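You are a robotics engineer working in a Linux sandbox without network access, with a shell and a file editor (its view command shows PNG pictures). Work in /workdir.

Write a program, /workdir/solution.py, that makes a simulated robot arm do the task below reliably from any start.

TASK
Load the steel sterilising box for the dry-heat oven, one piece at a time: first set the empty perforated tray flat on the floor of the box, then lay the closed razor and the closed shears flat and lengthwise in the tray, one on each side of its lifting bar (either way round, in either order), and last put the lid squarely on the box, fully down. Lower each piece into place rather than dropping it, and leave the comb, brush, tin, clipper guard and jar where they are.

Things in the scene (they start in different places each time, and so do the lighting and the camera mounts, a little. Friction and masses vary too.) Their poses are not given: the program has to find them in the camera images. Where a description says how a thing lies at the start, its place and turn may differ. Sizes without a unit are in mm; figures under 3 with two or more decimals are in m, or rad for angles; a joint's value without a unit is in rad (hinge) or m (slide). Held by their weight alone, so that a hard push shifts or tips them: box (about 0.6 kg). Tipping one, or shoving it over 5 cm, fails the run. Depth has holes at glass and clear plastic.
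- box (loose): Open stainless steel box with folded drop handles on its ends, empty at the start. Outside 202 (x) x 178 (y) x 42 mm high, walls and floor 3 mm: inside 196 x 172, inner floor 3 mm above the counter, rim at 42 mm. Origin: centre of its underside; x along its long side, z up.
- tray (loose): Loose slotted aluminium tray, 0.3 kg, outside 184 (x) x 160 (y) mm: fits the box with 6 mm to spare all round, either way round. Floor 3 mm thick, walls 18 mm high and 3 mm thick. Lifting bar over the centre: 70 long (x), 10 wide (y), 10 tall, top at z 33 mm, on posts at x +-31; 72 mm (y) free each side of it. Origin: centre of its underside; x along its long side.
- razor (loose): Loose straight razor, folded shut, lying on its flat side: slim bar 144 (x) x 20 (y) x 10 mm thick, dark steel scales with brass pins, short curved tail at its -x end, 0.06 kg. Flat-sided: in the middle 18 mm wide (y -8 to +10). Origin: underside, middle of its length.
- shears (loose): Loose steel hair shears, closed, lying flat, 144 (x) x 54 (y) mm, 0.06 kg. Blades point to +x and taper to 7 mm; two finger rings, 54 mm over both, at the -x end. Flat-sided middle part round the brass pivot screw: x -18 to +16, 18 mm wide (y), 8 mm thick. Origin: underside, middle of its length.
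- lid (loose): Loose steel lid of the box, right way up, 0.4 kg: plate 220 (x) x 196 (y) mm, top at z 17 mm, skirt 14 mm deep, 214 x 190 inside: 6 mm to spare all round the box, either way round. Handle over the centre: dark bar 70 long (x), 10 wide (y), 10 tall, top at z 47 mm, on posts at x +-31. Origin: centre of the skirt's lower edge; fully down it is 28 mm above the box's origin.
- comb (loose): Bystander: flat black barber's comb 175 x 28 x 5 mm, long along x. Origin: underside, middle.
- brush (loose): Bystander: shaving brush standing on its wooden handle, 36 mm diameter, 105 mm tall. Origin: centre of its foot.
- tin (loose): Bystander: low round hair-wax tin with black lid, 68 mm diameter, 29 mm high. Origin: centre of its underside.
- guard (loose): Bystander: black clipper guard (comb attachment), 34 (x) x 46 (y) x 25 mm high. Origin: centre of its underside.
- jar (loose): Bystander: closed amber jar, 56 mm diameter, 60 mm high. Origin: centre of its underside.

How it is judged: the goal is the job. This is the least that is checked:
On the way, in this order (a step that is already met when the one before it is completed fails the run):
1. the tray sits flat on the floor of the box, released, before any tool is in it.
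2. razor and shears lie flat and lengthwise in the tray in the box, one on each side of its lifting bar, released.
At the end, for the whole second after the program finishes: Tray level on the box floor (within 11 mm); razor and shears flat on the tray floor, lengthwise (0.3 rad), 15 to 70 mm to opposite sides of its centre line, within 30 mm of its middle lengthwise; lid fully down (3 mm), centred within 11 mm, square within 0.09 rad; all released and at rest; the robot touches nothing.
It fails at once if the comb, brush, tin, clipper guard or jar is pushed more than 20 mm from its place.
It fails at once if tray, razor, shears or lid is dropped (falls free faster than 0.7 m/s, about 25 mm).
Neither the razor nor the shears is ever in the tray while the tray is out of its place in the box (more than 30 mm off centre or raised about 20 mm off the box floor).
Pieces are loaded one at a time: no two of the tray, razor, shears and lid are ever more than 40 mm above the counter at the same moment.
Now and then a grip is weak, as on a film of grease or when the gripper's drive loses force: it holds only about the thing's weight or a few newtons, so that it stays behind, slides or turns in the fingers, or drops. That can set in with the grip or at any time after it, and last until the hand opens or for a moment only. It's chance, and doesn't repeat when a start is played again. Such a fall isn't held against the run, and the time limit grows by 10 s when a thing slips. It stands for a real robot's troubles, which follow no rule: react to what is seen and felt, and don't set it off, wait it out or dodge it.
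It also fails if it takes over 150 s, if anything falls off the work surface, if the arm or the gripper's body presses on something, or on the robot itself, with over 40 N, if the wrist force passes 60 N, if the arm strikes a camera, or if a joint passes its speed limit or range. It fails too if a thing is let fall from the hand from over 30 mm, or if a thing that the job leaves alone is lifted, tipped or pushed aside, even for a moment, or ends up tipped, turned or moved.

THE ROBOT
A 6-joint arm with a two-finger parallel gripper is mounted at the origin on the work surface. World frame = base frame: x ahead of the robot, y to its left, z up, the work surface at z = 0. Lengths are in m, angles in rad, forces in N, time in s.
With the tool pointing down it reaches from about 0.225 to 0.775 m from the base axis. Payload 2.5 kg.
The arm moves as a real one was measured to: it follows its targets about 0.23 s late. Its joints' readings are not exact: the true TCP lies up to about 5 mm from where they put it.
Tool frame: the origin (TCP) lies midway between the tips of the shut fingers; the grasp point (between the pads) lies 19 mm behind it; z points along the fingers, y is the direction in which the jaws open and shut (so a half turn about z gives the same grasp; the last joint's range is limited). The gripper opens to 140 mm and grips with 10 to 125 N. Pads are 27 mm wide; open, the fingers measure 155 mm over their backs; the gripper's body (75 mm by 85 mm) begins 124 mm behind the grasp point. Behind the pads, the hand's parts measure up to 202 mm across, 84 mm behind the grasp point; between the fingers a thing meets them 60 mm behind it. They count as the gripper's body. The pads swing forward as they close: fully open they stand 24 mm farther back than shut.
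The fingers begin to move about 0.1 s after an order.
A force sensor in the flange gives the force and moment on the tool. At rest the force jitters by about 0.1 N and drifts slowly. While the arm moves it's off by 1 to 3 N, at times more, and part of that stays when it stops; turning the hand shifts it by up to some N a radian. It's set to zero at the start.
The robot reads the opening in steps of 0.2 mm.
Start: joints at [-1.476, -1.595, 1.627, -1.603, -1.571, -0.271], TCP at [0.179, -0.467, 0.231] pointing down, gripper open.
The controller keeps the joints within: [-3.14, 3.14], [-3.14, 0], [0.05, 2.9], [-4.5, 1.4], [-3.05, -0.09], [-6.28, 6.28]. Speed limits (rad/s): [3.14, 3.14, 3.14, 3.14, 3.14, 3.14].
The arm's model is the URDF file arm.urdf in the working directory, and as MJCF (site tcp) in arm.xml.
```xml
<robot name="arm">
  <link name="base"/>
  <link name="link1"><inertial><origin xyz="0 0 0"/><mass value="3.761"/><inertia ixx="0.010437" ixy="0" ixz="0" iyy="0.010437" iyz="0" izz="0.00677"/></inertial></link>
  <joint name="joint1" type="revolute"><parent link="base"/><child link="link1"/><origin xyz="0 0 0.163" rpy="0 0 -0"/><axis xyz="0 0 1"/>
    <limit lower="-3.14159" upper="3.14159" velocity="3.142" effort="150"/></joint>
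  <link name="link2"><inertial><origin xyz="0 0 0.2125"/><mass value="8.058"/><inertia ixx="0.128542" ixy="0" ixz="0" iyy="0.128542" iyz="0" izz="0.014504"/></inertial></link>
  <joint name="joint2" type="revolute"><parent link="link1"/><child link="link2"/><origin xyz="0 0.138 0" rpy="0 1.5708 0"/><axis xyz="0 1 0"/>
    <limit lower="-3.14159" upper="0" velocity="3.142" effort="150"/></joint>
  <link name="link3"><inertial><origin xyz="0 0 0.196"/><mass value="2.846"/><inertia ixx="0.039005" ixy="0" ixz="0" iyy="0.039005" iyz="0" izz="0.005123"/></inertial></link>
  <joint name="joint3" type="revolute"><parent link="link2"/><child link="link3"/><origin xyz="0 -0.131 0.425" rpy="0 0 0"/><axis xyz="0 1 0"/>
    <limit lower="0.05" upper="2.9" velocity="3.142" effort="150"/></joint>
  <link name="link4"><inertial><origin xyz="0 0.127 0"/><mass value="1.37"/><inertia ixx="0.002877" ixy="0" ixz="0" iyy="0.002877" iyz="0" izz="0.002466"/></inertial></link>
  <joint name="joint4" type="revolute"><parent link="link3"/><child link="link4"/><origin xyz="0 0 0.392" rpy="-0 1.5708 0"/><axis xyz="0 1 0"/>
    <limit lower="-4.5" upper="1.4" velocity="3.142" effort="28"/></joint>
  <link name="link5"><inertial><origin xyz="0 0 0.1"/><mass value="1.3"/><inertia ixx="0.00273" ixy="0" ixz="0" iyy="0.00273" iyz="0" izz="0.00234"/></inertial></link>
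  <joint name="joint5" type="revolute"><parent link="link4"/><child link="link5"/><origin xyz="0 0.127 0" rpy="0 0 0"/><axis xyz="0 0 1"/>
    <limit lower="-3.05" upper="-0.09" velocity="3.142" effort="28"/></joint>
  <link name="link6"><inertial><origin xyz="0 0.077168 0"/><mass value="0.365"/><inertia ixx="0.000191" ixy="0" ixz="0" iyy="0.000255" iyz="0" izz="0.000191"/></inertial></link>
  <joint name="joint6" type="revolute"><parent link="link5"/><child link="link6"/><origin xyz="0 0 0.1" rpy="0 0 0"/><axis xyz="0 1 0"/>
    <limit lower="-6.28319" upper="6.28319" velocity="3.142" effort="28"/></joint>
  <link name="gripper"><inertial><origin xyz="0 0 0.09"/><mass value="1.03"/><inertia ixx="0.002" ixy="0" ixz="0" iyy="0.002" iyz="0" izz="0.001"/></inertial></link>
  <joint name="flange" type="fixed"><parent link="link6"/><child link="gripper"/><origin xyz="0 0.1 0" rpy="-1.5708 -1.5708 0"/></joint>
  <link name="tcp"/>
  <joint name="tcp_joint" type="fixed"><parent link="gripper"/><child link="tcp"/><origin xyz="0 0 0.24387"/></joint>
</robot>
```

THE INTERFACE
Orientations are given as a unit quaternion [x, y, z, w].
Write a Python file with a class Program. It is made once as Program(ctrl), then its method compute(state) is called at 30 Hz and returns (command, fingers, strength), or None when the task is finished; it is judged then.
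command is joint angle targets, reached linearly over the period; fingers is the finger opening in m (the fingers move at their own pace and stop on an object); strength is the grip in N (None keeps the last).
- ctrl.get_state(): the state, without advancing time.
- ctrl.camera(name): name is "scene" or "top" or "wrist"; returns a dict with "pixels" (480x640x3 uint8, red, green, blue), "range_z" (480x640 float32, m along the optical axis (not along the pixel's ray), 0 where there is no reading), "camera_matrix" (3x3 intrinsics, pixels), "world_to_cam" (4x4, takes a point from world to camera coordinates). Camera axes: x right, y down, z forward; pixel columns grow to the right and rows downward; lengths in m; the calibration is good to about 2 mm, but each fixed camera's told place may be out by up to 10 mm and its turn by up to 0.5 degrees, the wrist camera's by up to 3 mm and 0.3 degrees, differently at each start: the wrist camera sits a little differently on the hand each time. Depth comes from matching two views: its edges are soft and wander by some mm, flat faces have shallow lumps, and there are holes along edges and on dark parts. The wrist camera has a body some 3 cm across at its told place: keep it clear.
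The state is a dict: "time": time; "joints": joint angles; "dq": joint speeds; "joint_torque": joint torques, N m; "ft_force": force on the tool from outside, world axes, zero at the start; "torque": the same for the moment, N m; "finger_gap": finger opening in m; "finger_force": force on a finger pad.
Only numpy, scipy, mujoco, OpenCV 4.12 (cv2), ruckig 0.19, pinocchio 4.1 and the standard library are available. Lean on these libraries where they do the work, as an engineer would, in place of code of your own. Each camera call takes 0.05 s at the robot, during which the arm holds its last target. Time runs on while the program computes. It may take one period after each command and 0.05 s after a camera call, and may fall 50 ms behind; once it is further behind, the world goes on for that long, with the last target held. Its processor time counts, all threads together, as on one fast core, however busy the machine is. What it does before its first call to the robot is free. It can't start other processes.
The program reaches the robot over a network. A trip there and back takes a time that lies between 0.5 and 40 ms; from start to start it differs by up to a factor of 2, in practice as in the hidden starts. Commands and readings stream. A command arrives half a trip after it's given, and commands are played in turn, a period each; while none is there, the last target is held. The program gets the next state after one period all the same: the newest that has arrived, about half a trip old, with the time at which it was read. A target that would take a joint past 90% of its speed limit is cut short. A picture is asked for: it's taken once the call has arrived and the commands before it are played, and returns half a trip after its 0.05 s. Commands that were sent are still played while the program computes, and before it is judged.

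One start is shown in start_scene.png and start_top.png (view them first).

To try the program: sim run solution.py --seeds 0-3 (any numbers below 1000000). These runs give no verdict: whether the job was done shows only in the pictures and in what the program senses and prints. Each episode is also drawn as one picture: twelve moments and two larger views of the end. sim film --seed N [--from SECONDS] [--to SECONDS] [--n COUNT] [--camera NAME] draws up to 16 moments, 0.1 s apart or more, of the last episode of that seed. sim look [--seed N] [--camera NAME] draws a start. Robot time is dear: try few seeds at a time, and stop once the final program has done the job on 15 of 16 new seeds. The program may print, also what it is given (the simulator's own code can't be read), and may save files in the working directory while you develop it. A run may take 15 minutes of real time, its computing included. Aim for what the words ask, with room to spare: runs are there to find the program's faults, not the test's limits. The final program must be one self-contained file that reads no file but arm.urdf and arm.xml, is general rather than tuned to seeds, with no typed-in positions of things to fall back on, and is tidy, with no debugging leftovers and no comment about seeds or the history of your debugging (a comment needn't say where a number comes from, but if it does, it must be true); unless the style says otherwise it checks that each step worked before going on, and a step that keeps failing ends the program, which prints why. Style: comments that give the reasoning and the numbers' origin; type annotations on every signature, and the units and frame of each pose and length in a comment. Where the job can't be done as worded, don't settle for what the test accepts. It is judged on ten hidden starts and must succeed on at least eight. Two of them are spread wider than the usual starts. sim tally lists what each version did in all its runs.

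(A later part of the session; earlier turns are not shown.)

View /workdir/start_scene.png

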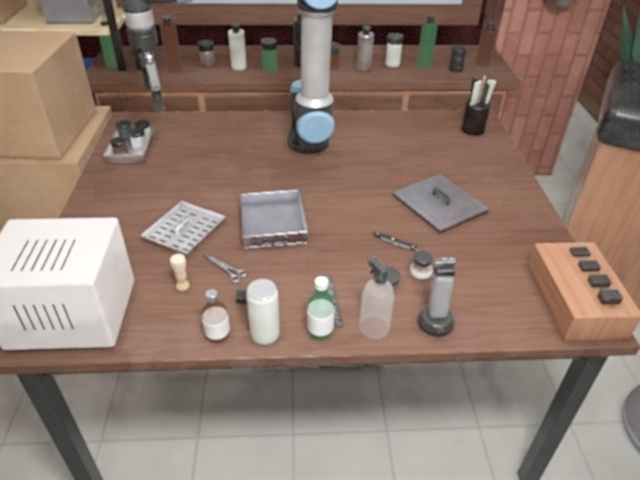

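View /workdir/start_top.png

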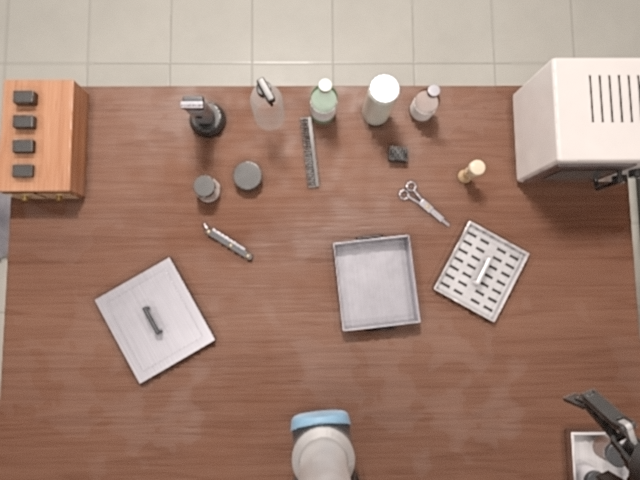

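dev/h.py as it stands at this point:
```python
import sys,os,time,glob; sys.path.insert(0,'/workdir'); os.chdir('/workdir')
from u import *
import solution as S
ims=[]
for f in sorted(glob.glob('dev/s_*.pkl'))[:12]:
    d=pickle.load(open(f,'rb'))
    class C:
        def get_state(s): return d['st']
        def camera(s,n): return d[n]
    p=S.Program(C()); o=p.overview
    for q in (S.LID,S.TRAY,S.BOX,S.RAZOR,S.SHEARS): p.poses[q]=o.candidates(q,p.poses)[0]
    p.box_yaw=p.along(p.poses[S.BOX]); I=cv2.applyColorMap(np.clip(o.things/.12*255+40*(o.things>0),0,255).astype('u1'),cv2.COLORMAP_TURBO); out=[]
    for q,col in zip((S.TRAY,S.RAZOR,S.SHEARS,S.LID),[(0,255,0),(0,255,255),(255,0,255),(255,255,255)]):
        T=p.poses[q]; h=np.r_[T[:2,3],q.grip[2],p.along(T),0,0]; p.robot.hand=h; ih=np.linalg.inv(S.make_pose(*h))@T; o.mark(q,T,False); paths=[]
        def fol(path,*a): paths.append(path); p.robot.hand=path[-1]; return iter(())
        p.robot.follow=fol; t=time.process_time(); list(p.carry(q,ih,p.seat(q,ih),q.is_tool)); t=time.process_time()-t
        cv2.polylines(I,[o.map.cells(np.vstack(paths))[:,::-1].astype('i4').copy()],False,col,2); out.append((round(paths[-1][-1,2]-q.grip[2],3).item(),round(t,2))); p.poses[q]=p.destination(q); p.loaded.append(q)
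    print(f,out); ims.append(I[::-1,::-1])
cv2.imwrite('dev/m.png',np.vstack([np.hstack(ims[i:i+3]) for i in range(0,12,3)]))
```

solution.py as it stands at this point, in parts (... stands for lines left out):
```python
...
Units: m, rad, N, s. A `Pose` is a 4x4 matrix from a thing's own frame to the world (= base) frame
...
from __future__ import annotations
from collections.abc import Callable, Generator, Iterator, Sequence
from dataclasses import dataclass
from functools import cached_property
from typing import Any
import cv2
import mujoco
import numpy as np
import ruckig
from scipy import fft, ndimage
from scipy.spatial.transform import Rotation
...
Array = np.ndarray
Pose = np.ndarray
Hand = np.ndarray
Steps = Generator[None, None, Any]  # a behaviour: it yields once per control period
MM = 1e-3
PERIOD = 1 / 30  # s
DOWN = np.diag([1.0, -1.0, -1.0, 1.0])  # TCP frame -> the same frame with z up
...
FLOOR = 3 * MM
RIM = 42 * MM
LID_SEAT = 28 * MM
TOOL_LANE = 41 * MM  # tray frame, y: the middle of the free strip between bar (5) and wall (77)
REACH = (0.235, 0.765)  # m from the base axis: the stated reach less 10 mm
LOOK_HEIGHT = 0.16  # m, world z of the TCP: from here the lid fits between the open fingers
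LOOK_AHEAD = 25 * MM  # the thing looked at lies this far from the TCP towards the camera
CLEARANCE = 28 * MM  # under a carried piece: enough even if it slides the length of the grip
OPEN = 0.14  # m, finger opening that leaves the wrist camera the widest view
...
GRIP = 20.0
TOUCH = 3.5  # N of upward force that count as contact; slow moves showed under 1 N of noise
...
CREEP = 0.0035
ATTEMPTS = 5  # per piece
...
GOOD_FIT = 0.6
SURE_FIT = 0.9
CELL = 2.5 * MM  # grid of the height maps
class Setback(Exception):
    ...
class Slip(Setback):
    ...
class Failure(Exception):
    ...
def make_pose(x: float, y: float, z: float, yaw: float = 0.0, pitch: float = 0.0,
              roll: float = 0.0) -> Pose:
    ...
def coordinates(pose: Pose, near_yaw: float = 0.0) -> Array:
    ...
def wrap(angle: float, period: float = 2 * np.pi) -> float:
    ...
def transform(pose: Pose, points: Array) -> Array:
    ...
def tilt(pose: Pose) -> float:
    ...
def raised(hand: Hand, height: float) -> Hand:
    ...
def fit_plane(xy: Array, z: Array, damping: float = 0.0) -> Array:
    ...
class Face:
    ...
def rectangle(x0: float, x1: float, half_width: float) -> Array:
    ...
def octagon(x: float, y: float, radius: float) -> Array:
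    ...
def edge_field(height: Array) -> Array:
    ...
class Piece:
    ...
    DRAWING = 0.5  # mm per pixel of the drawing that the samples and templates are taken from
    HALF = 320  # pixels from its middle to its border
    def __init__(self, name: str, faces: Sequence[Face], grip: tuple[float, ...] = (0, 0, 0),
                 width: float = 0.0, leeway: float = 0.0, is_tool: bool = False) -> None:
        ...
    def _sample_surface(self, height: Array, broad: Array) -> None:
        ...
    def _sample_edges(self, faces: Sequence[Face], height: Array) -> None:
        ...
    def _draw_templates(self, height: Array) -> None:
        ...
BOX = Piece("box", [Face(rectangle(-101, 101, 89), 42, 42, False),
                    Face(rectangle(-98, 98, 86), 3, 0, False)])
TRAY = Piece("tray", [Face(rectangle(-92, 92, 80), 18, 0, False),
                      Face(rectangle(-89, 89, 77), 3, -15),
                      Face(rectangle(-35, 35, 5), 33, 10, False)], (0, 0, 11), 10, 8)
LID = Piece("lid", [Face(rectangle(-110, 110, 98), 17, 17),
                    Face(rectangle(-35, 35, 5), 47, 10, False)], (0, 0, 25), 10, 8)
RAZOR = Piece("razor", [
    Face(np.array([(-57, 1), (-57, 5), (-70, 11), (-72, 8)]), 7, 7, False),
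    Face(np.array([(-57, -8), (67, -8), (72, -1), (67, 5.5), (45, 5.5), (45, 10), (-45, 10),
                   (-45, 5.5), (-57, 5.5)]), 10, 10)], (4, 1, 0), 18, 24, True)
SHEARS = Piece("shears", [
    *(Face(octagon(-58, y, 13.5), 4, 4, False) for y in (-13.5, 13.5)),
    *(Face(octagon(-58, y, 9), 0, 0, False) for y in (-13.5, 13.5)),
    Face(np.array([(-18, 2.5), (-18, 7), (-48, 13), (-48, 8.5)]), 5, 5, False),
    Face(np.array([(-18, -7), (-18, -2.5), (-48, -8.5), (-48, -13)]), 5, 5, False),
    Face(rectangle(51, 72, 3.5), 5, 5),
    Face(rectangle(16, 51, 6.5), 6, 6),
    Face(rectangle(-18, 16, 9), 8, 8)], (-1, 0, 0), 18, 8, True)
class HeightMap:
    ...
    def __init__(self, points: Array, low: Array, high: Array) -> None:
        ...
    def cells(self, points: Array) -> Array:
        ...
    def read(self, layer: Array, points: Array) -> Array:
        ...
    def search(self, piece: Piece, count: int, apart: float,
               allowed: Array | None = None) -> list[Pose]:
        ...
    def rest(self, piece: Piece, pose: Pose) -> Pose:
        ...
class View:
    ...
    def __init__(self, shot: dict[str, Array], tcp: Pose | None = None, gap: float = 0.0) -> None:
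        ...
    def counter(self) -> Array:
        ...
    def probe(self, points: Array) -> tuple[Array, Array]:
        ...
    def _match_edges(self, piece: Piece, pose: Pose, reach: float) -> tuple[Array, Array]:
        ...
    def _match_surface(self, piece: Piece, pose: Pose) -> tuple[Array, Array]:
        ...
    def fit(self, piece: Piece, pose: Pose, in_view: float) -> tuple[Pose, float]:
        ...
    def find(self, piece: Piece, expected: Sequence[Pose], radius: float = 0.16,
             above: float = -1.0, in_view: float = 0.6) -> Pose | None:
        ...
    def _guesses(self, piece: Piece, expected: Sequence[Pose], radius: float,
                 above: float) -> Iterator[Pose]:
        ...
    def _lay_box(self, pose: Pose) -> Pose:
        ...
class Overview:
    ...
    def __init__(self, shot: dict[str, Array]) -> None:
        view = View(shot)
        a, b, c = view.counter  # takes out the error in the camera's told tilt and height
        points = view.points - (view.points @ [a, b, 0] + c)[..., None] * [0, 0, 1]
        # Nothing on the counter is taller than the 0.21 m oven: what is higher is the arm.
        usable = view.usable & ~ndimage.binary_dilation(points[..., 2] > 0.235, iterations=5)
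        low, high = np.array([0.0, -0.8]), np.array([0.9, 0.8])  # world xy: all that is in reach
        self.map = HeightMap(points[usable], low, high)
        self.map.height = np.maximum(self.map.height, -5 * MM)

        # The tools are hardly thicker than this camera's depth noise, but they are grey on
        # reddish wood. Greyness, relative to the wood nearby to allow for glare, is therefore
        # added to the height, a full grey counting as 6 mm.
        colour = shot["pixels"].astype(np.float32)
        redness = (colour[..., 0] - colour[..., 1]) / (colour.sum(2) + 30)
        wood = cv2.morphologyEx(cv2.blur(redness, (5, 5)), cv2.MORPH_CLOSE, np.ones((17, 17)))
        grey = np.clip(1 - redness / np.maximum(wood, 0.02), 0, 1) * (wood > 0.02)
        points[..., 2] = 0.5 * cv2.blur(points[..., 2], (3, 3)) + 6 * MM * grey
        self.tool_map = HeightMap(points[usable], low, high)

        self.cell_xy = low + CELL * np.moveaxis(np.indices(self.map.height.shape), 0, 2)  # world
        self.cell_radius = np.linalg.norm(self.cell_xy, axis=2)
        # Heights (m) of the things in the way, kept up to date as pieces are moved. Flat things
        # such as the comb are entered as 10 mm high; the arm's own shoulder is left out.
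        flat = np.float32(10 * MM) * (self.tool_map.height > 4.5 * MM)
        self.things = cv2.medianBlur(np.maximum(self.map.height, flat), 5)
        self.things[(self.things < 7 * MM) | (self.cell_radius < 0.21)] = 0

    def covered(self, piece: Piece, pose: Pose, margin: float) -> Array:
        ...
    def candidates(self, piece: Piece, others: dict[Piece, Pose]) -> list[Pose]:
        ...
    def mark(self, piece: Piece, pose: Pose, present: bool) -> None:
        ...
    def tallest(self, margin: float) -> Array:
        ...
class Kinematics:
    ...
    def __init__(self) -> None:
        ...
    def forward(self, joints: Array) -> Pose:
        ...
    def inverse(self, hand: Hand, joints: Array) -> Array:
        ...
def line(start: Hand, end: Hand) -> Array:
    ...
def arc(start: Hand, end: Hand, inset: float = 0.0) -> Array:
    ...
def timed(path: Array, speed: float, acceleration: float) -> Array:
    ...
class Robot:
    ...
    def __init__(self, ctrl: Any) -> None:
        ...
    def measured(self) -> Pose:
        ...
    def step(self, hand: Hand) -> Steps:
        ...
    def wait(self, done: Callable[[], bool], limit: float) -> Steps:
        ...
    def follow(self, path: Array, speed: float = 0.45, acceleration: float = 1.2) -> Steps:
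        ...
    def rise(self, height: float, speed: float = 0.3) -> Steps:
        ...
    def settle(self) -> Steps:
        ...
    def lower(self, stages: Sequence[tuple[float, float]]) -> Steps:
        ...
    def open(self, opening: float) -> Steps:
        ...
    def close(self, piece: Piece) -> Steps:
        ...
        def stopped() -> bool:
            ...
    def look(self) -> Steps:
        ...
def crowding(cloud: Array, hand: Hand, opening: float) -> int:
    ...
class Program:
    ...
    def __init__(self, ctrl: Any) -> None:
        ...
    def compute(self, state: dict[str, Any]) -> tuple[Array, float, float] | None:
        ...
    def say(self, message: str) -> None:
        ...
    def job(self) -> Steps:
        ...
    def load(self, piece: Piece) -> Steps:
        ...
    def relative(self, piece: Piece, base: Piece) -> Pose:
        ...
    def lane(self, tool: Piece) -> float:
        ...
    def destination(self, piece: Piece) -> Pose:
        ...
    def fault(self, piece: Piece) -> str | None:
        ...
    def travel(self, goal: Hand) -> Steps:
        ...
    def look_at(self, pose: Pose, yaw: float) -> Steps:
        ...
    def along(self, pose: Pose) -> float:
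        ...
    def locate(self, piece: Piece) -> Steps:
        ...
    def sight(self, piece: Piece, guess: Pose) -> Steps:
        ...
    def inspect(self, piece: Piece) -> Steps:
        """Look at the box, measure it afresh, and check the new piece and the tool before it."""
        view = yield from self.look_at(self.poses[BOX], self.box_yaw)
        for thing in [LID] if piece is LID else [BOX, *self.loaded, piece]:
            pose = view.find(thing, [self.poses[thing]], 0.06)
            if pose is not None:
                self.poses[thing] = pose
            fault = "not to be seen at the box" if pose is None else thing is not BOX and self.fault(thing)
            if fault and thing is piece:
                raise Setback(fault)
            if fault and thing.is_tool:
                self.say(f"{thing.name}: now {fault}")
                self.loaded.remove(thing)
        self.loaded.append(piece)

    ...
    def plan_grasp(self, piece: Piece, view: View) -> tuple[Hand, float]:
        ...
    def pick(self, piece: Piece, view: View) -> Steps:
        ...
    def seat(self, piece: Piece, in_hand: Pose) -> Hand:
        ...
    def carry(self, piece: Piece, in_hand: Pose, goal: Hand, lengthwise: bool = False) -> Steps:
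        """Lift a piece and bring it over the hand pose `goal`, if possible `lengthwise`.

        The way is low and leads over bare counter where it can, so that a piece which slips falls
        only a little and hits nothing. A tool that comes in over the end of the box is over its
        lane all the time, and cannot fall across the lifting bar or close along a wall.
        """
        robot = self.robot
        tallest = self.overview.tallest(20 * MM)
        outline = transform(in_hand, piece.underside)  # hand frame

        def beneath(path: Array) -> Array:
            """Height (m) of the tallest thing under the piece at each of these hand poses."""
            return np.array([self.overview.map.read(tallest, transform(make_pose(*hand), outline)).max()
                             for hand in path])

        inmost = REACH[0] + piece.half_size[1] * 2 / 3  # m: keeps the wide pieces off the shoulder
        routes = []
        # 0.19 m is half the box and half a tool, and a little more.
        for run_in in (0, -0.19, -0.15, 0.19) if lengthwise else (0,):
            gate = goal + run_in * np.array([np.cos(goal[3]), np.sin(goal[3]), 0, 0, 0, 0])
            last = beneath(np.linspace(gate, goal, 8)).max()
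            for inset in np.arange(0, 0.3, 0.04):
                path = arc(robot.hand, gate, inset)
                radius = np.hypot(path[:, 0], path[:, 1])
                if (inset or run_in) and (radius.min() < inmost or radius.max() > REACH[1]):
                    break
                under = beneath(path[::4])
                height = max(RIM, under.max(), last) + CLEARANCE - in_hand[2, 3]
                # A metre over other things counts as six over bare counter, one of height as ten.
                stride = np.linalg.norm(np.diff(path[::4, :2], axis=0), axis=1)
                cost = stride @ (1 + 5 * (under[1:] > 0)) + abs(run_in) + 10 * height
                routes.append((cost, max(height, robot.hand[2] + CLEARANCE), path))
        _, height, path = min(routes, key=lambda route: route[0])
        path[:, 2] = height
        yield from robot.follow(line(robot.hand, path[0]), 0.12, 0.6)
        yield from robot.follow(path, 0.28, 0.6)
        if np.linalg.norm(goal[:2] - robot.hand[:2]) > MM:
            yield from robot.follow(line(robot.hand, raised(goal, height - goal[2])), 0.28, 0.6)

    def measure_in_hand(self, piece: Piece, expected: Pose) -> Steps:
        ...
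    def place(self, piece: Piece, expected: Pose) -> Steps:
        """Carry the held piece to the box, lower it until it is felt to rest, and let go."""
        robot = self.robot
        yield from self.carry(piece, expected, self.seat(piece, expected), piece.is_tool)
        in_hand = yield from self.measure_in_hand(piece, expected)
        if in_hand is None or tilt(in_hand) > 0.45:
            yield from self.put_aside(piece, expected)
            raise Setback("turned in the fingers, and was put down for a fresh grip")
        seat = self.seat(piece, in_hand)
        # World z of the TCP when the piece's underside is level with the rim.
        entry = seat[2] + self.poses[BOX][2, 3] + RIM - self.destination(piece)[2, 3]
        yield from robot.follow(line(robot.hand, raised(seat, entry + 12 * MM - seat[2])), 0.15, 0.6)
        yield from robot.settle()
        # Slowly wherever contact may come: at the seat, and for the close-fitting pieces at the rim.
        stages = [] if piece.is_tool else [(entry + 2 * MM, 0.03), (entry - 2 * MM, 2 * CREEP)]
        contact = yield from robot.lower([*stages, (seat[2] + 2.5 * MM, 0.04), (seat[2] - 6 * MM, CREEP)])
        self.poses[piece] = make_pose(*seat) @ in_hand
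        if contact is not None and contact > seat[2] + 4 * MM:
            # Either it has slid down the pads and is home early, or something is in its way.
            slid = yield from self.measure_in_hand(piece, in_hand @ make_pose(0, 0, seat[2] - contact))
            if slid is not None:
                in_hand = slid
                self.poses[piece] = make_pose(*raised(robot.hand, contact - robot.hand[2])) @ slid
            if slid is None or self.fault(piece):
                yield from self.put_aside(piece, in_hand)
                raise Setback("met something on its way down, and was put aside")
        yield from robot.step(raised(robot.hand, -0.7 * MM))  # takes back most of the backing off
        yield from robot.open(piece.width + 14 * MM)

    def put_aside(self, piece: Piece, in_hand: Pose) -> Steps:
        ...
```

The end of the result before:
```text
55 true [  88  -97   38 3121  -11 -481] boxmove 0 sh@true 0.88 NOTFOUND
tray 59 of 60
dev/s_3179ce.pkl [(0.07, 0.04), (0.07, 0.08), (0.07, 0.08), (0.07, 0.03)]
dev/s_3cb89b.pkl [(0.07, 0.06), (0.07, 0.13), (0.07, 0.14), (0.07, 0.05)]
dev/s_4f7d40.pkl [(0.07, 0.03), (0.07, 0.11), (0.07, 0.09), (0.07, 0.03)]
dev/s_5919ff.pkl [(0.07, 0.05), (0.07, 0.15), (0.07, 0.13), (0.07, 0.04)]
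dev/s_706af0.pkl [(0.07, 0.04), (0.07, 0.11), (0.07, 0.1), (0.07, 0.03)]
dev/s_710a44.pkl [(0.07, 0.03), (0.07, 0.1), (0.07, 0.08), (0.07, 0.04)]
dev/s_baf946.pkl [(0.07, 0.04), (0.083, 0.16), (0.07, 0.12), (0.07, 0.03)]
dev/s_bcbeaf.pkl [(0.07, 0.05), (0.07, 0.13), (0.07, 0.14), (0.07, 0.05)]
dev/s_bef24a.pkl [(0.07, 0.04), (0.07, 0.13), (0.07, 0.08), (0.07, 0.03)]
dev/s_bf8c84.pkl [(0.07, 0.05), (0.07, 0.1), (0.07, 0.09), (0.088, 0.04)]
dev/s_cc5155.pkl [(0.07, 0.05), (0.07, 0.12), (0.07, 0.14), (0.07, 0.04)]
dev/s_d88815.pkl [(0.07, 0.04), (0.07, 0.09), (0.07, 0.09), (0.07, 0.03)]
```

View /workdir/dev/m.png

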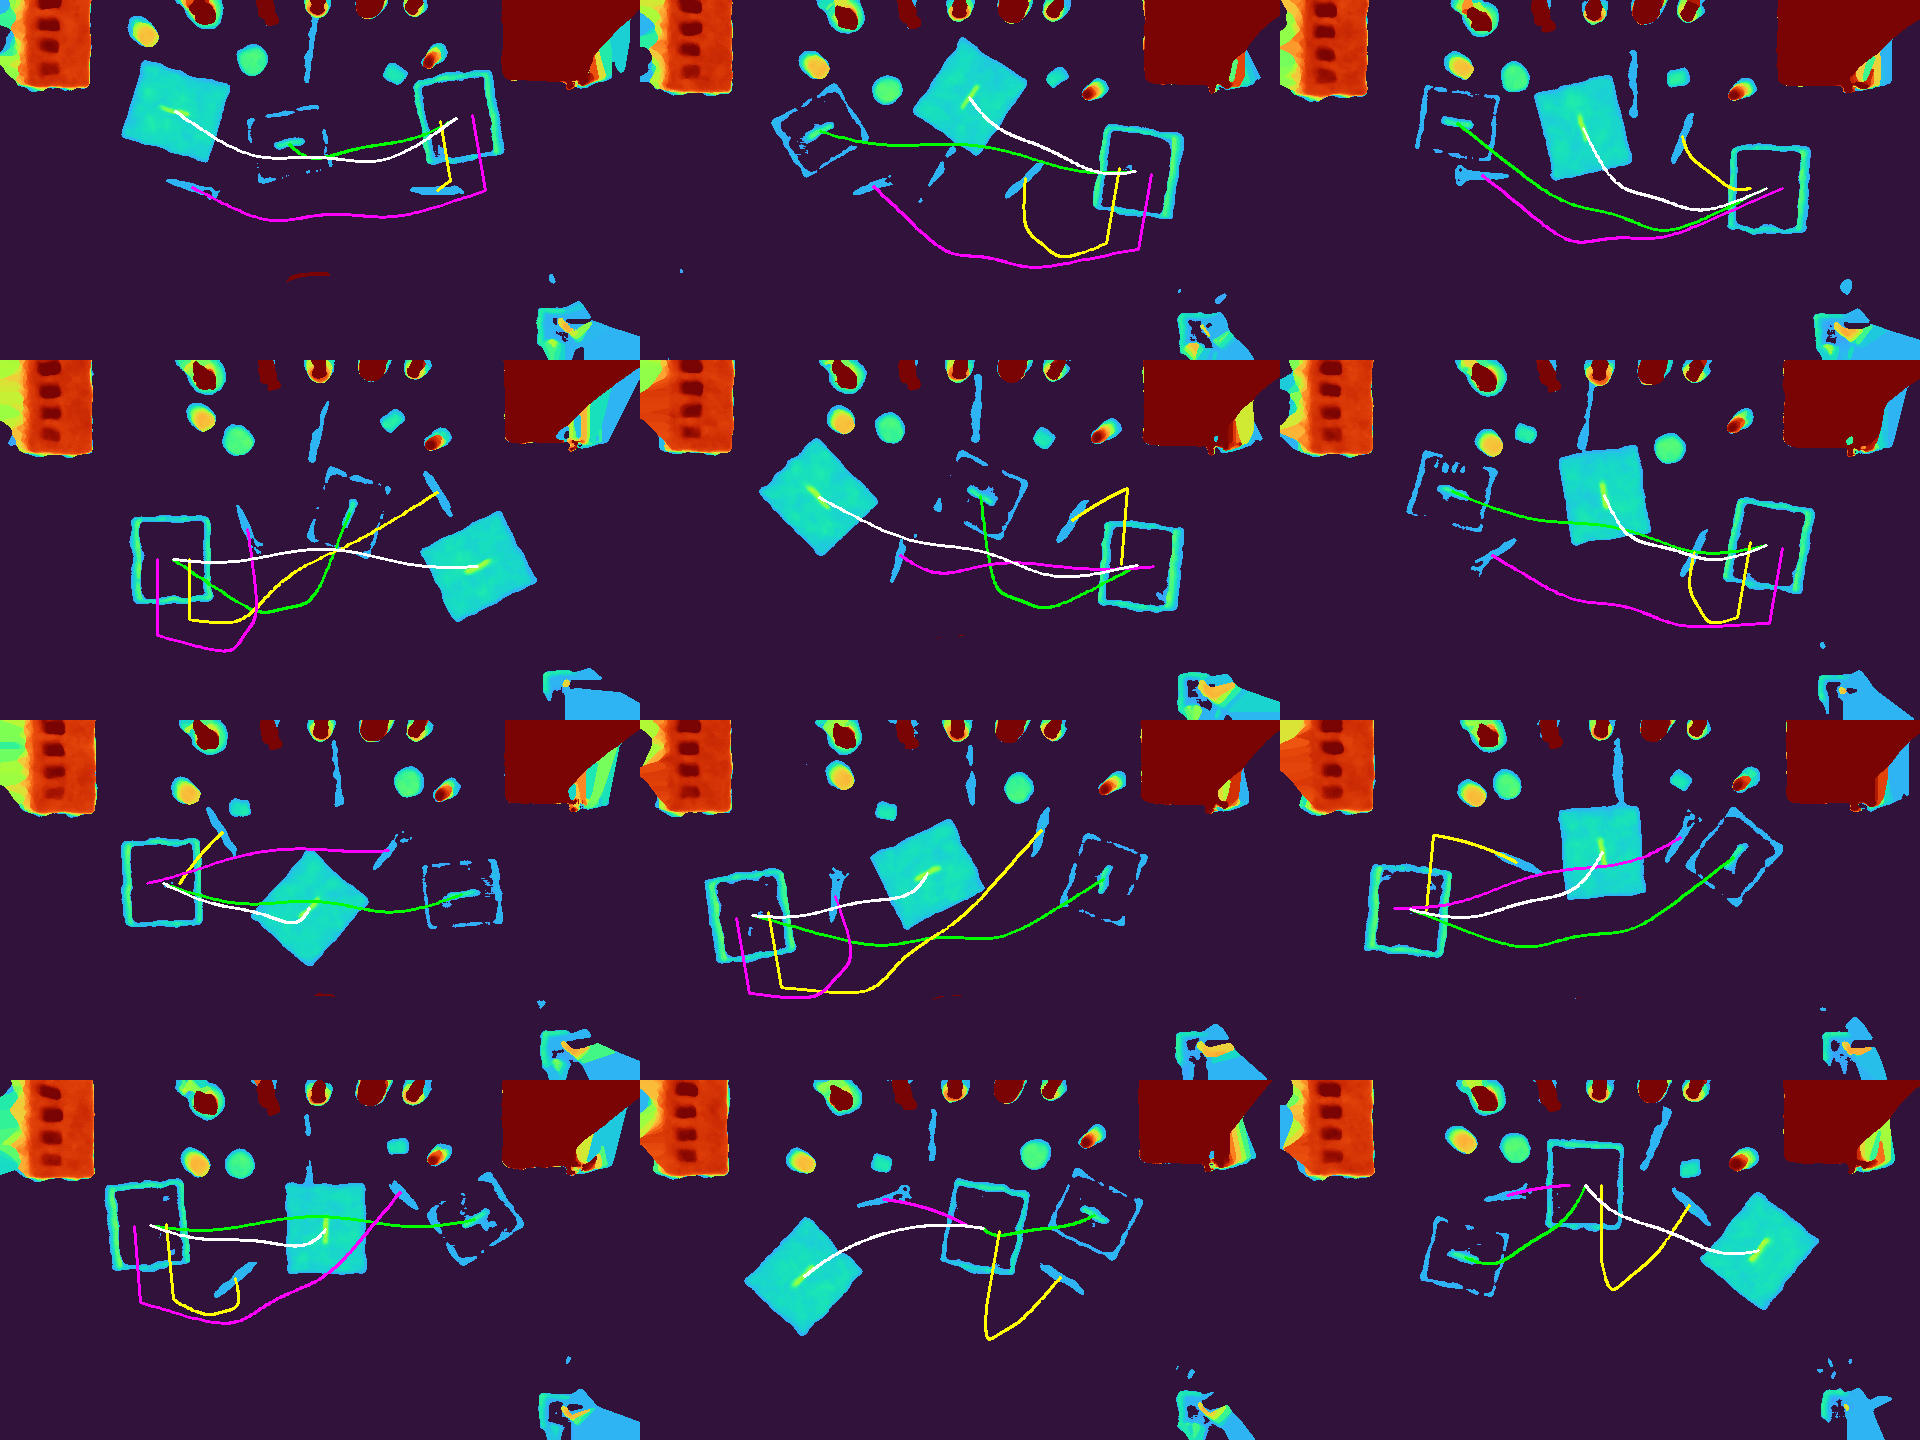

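```bash
cd /workdir; python - <<'E'
s=open('solution.py').read()
def rep(a,b):
    global s
    assert s.count(a)==1,a
    s=s.replace(a,b)
rep("(self.cell_radius < 0.21)","(self.cell_radius < REACH[0])")
rep('''        # 0.19 m is half the box and half a tool, and a little more.
        for run_in in (0, -0.19, -0.15, 0.19) if lengthwise else (0,):
''','''        # Straight run-ins (m): 0.21 starts clear of the box, 0.15 is for a box near the base.
        for run_in in (0, -0.21, -0.15, 0.21) if lengthwise else (0,):
''')
rep('''                # A metre over other things counts as six over bare counter, one of height as ten.
''','''                # A metre over other things counts as six over bare counter, one of height as ten,
                # and going without a run-in that is wanted as one more.
''')
rep('''(under[1:] > 0)) + abs(run_in) + 10 * height
''','''(under[1:] > 0)) + 10 * height + (abs(run_in) or lengthwise)
''')
rep('''        yield from self.carry(piece, expected, self.seat(piece, expected), piece.is_tool)
''','''        seat = self.seat(piece, expected)
        outside = np.linalg.norm(seat[:2] - robot.hand[:2]) > 0.1
        yield from self.carry(piece, expected, seat, lengthwise=piece.is_tool and outside)
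''')
rep('''            fault = "not to be seen at the box" if pose is None else thing is not BOX and self.fault(thing)
''','''            if thing is BOX:
                continue
            fault = "not to be seen at the box" if pose is None else self.fault(thing)
''')
open('solution.py','w').write(s)
E
cat > dev/inj.py <<'E'

_P2=Program
class Program(_P2):
    done=set()
    def seat(self,piece,in_hand):
        h=_P2.seat(self,piece,in_hand)
        if piece.name in INJ and piece.name not in self.done:
            d=list(INJ[piece.name]); d[1]*=self.lane(piece)*np.sign(np.cos(coordinates(self.poses[TRAY])[3]-h[3])) if piece.is_tool else 1
            h=coordinates(make_pose(*h)@make_pose(*d),h[3])
        return h
    def place(self,piece,e):
        try: yield from _P2.place(self,piece,e)
        finally: self.done.add(piece.name)
E
cat > dev/goinj.sh <<'E'
cd /workdir; (cat solution.py; echo "VERB=1; INJ=$2"; cat dev/tail.py dev/inj.py) > dev/$3.py; sim run dev/$3.py --seeds $1
E
cd dev; python h.py >/dev/null; bash goinj.sh 8 "dict(tray=(0,.014,0,0),lid=(.02,.0,.014,.15))" inja > ia.txt; bash goinj.sh 9 "dict(tray=(.03,0,.039,0),razor=(.03,0,.015,0),shears=(0,.02,.015,.1))" injb > ib.txt; cat ia.txt ib.txt
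```

```text
seed 8: ran (123.97 s, 0.83 s of it while the program computed)
  peaks (forces smoothed over 0.04 s; joint_speed as a share of its limit): {'wrist_N': 6.95, 'joint_speed': 0.49}
  printed:
       4.4 v1 box 1.00 d [ 3  0  4  8  4 -2]
       7.6 v2 tray 0.99 d [ 2 -6  4 24  6  3]
       10.6 lower -> None
       11.0 closed 0.008832 22.5
       16.3 v3 tray inhand 0.99 d [ 0  0  0 -2  1  1]
       18.9 lower -> 35.3
       19.3 v4 tray inhand 0.99 d [  0  -1  35   0  -2 -37]
       25.9 lower -> 1.4
       28.3 v5 box 1.00 d [ 0  0  0 -1 -1  0]
      28.3 s  tray: met something on its way down, and was put aside
       30.0 v6 tray 0.98 d [ 0  1 -1 -1 -3 30]
       33.0 lower -> None
       33.4 closed 0.008832 22.6
       36.3 v7 tray inhand 0.99 d [ 0  0  0 -1  1  1]
       40.6 lower -> -0.1
       42.6 v8 box 1.00 d [ 0  0  0 -1  1  0]
       42.6 v8 tray 0.98 d [ 1  0  0 -4  0  0]
         rel tray [0.4, 0.4, 3.0, -2.5, -0.9, -0.3]
      42.6 s  tray: in place
       44.9 v9 razor 0.97 d [-3 -2  4 34  3  0]
       49.5 lower -> -1.4
       49.9 closed 0.01656 21.8
       55.4 v10 razor inhand 0.98 d [-1  1  0 -6 -1  0]
       58.9 lower -> 0.0
       61.0 v11 box 1.00 d [0 0 0 2 0 0]
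       61.0 v11 tray 0.88 d [0 0 0 2 1 0]
       61.0 v11 razor 0.97 d [ 1  0  0 11  0  0]
         rel razor [1.0, 41.4, 2.8, 9.2, -1.3, -0.2]
      61.0 s  razor: in place
       63.9 v12 shears 0.99 d [ 2 -5  4 -7  3  0]
       68.5 lower -> -1.7
       69.0 closed 0.01656 21.6
       75.5 v13 shears inhand 0.97 d [ 0  0  1 -2 16  0]
       78.8 lower -> 0.7
       80.8 v14 box 1.00 d [0 0 0 0 0 0]
       80.8 v14 tray 0.80 d [ 0  0  0  1  1 -1]
       80.8 v14 razor 0.99 d [-1  0  0  0  2  0]
       80.8 v14 shears 0.98 d [0 0 0 7 2 0]
         rel shears [0.4, -40.7, 3.0, 5.9, 1.9, 0.9]
      80.8 s  shears: in place
       83.3 v15 lid 0.98 d [ 1  4  5  1 -6 -5]
       86.3 lower -> None
       86.7 closed 0.008832 22.7
       90.6 v16 lid inhand 0.98 d [ 0  0  0 -2  1  2]
       93.6 lower -> 1.1
       95.5 v17 lid 0.92 d [ 0  0  1  0  0 -1]
         rel lid [-20.4, 0.3, 42.9, -2991.5, -0.1, -0.8]
      95.5 s  lid: not square with the box
       96.7 v18 lid 0.96 d [ 0  0  0  0 -1  0]
       99.7 lower -> None
       100.1 closed 0.008832 23.5
       106.6 lower -> 2.0
       109.1 v19 box 1.00 d [0 0 0 0 0 0]
       110.8 v20 lid 0.97 d [-1 -1  0 -4  0 -2]
       113.9 lower -> None
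       114.3 closed 0.008832 22.7
       117.2 v21 lid inhand 0.97 d [ 0  0  0 -3  1  0]
       120.6 lower -> 0.9
       122.5 v22 lid 0.97 d [ 0 -1  1  0 -1  0]
         rel lid [0.0, 0.5, 28.8, -3141.2, -1.0, 0.4]
     122.5 s  lid: in place
     122.5 s  the box is loaded and shut
    log bef24a
seed 8 drawn, picture: /workdir/pics/film_23_8.png
1 run
seed 9: ran (141.54 s, 0.98 s of it while the program computed)
  peaks (forces smoothed over 0.04 s; joint_speed as a share of its limit): {'wrist_N': 9.06, 'joint_speed': 0.58}
  printed:
       2.6 v1 box 1.00 d [-6 -5  7 -8 -9 -6]
       5.3 v2 tray 0.98 d [-3 11  5 26  6 -6]
       8.4 lower -> None
       8.8 closed 0.009016 21.5
       13.2 v3 tray inhand 0.99 d [ 0  2 -1 -2  0  0]
       18.0 lower -> -1.0
       19.9 v4 box 0.77 d [ 0  0  0 -1  0  0]
       19.9 v4 tray 0.96 d [  0   0 -17   1 244   0]
         rel tray [30.2, 0.0, 25.0, -3140.2, 244.2, 0.1]
      19.9 s  tray: not square with the box
       21.0 v5 tray 0.97 d [-1  0  0  5 -1  0]
       24.1 lower -> None
       24.5 closed 0.008832 23.8
       33.2 lower -> 1.1
       35.7 v6 box 0.99 d [ 0  0  1  1 -2  4]
       37.3 v7 tray 0.99 d [ 1  3 -1  1  9  5]
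       40.3 lower -> None
       40.7 closed 0.008832 22.9
       43.6 v8 tray inhand 0.98 d [ 1  2 -1  0  1 -1]
       48.4 lower -> -1.4
       50.4 v9 box 1.00 d [ 0  0 -1 -1  1 -4]
       50.4 v9 tray 0.99 d [ 0  0 -1  3 -1  5]
         rel tray [0.5, -0.3, 2.8, -3137.7, 0.2, 0.6]
      50.4 s  tray: in place
       52.4 v10 razor 0.99 d [-5  3  5  7 -2  0]
       57.4 lower -> -3.0
       57.9 closed 0.01656 21.4
       62.0 v11 razor inhand 0.88 d [  0  -3  -1   3 -10   0]
       65.4 lower -> -0.8
       67.4 v12 box 1.00 d [0 0 0 2 0 0]
       67.4 v12 tray 0.89 d [ 0  0  0 -1 -1 -2]
       67.4 v12 razor 0.94 d [   0    0   -7   -8 -127    1]
         rel razor [-30.1, -40.7, 10.2, 3134.9, -128.9, -0.0]
      67.4 s  razor: not lengthwise on its side of the lifting bar
       68.6 v13 razor 0.95 d [0 0 0 9 0 0]
       74.5 lower -> None
       74.9 closed 0.016744 23.4
       76.9 v14 razor inhand 0.92 d [ 1 -2  6  4 -1  0]
       79.6 lower -> 3.4
       81.7 v15 box 0.99 d [ 0  0  0 -2  0  0]
       81.7 v15 tray 0.86 d [0 0 0 0 1 0]
       81.7 v15 razor 0.99 d [-1 -2  0  3  0  0]
         rel razor [0.8, -39.4, 2.8, -3138.6, 0.6, 0.2]
      81.7 s  razor: in place
       84.5 v16 shears 0.97 d [ -7   7   5 -15  -6  -2]
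       89.7 lower -> -3.3
       90.1 closed 0.01656 21.5
       96.5 v17 shears inhand 0.90 d [-1 -3  2 -6  4  0]
       98.5 lower -> 17.2
       98.9 v18 shears inhand 0.98 d [ 0  0 17  6 78  5]
       104.7 lower -> 5.4
       107.1 v19 box 1.00 d [0 0 0 0 0 0]
     107.1 s  shears: met something on its way down, and was put aside
       108.7 v20 shears 0.97 d [  0   0   0  -3 -80   0]
       113.8 lower -> -3.3
       114.2 closed 0.01656 21.7
       117.7 v21 shears inhand 0.92 d [  1  -3   0   1 -61   0]
       121.3 lower -> -0.3
       123.3 v22 box 1.00 d [0 0 0 2 0 0]
       123.3 v22 tray 0.78 d [ 0  0  0 -1  0  1]
       123.3 v22 razor 0.99 d [ 0  0  0  6 -3  0]
       123.3 v22 shears 0.97 d [0 0 0 3 7 0]
         rel shears [0.3, 41.1, 3.2, -3138.4, 6.2, 1.0]
     123.3 s  shears: in place
       126.2 v23 lid 0.98 d [ -7   6   7 -17  -9  -6]
       129.2 lower -> None
       129.6 closed 0.008832 23.7
       134.7 v24 lid inhand 0.97 d [-1 -3 -1  1  4  1]
       138.2 lower -> 0.5
       140.1 v25 lid 0.96 d [ 0  0  1 -1  0  0]
         rel lid [0.3, 0.1, 28.6, -1.2, -0.1, -0.3]
     140.1 s  lid: in place
     140.1 s  the box is loaded and shut
    log 3179ce
seed 9 drawn, picture: /workdir/pics/film_24_9.png
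1 run
```

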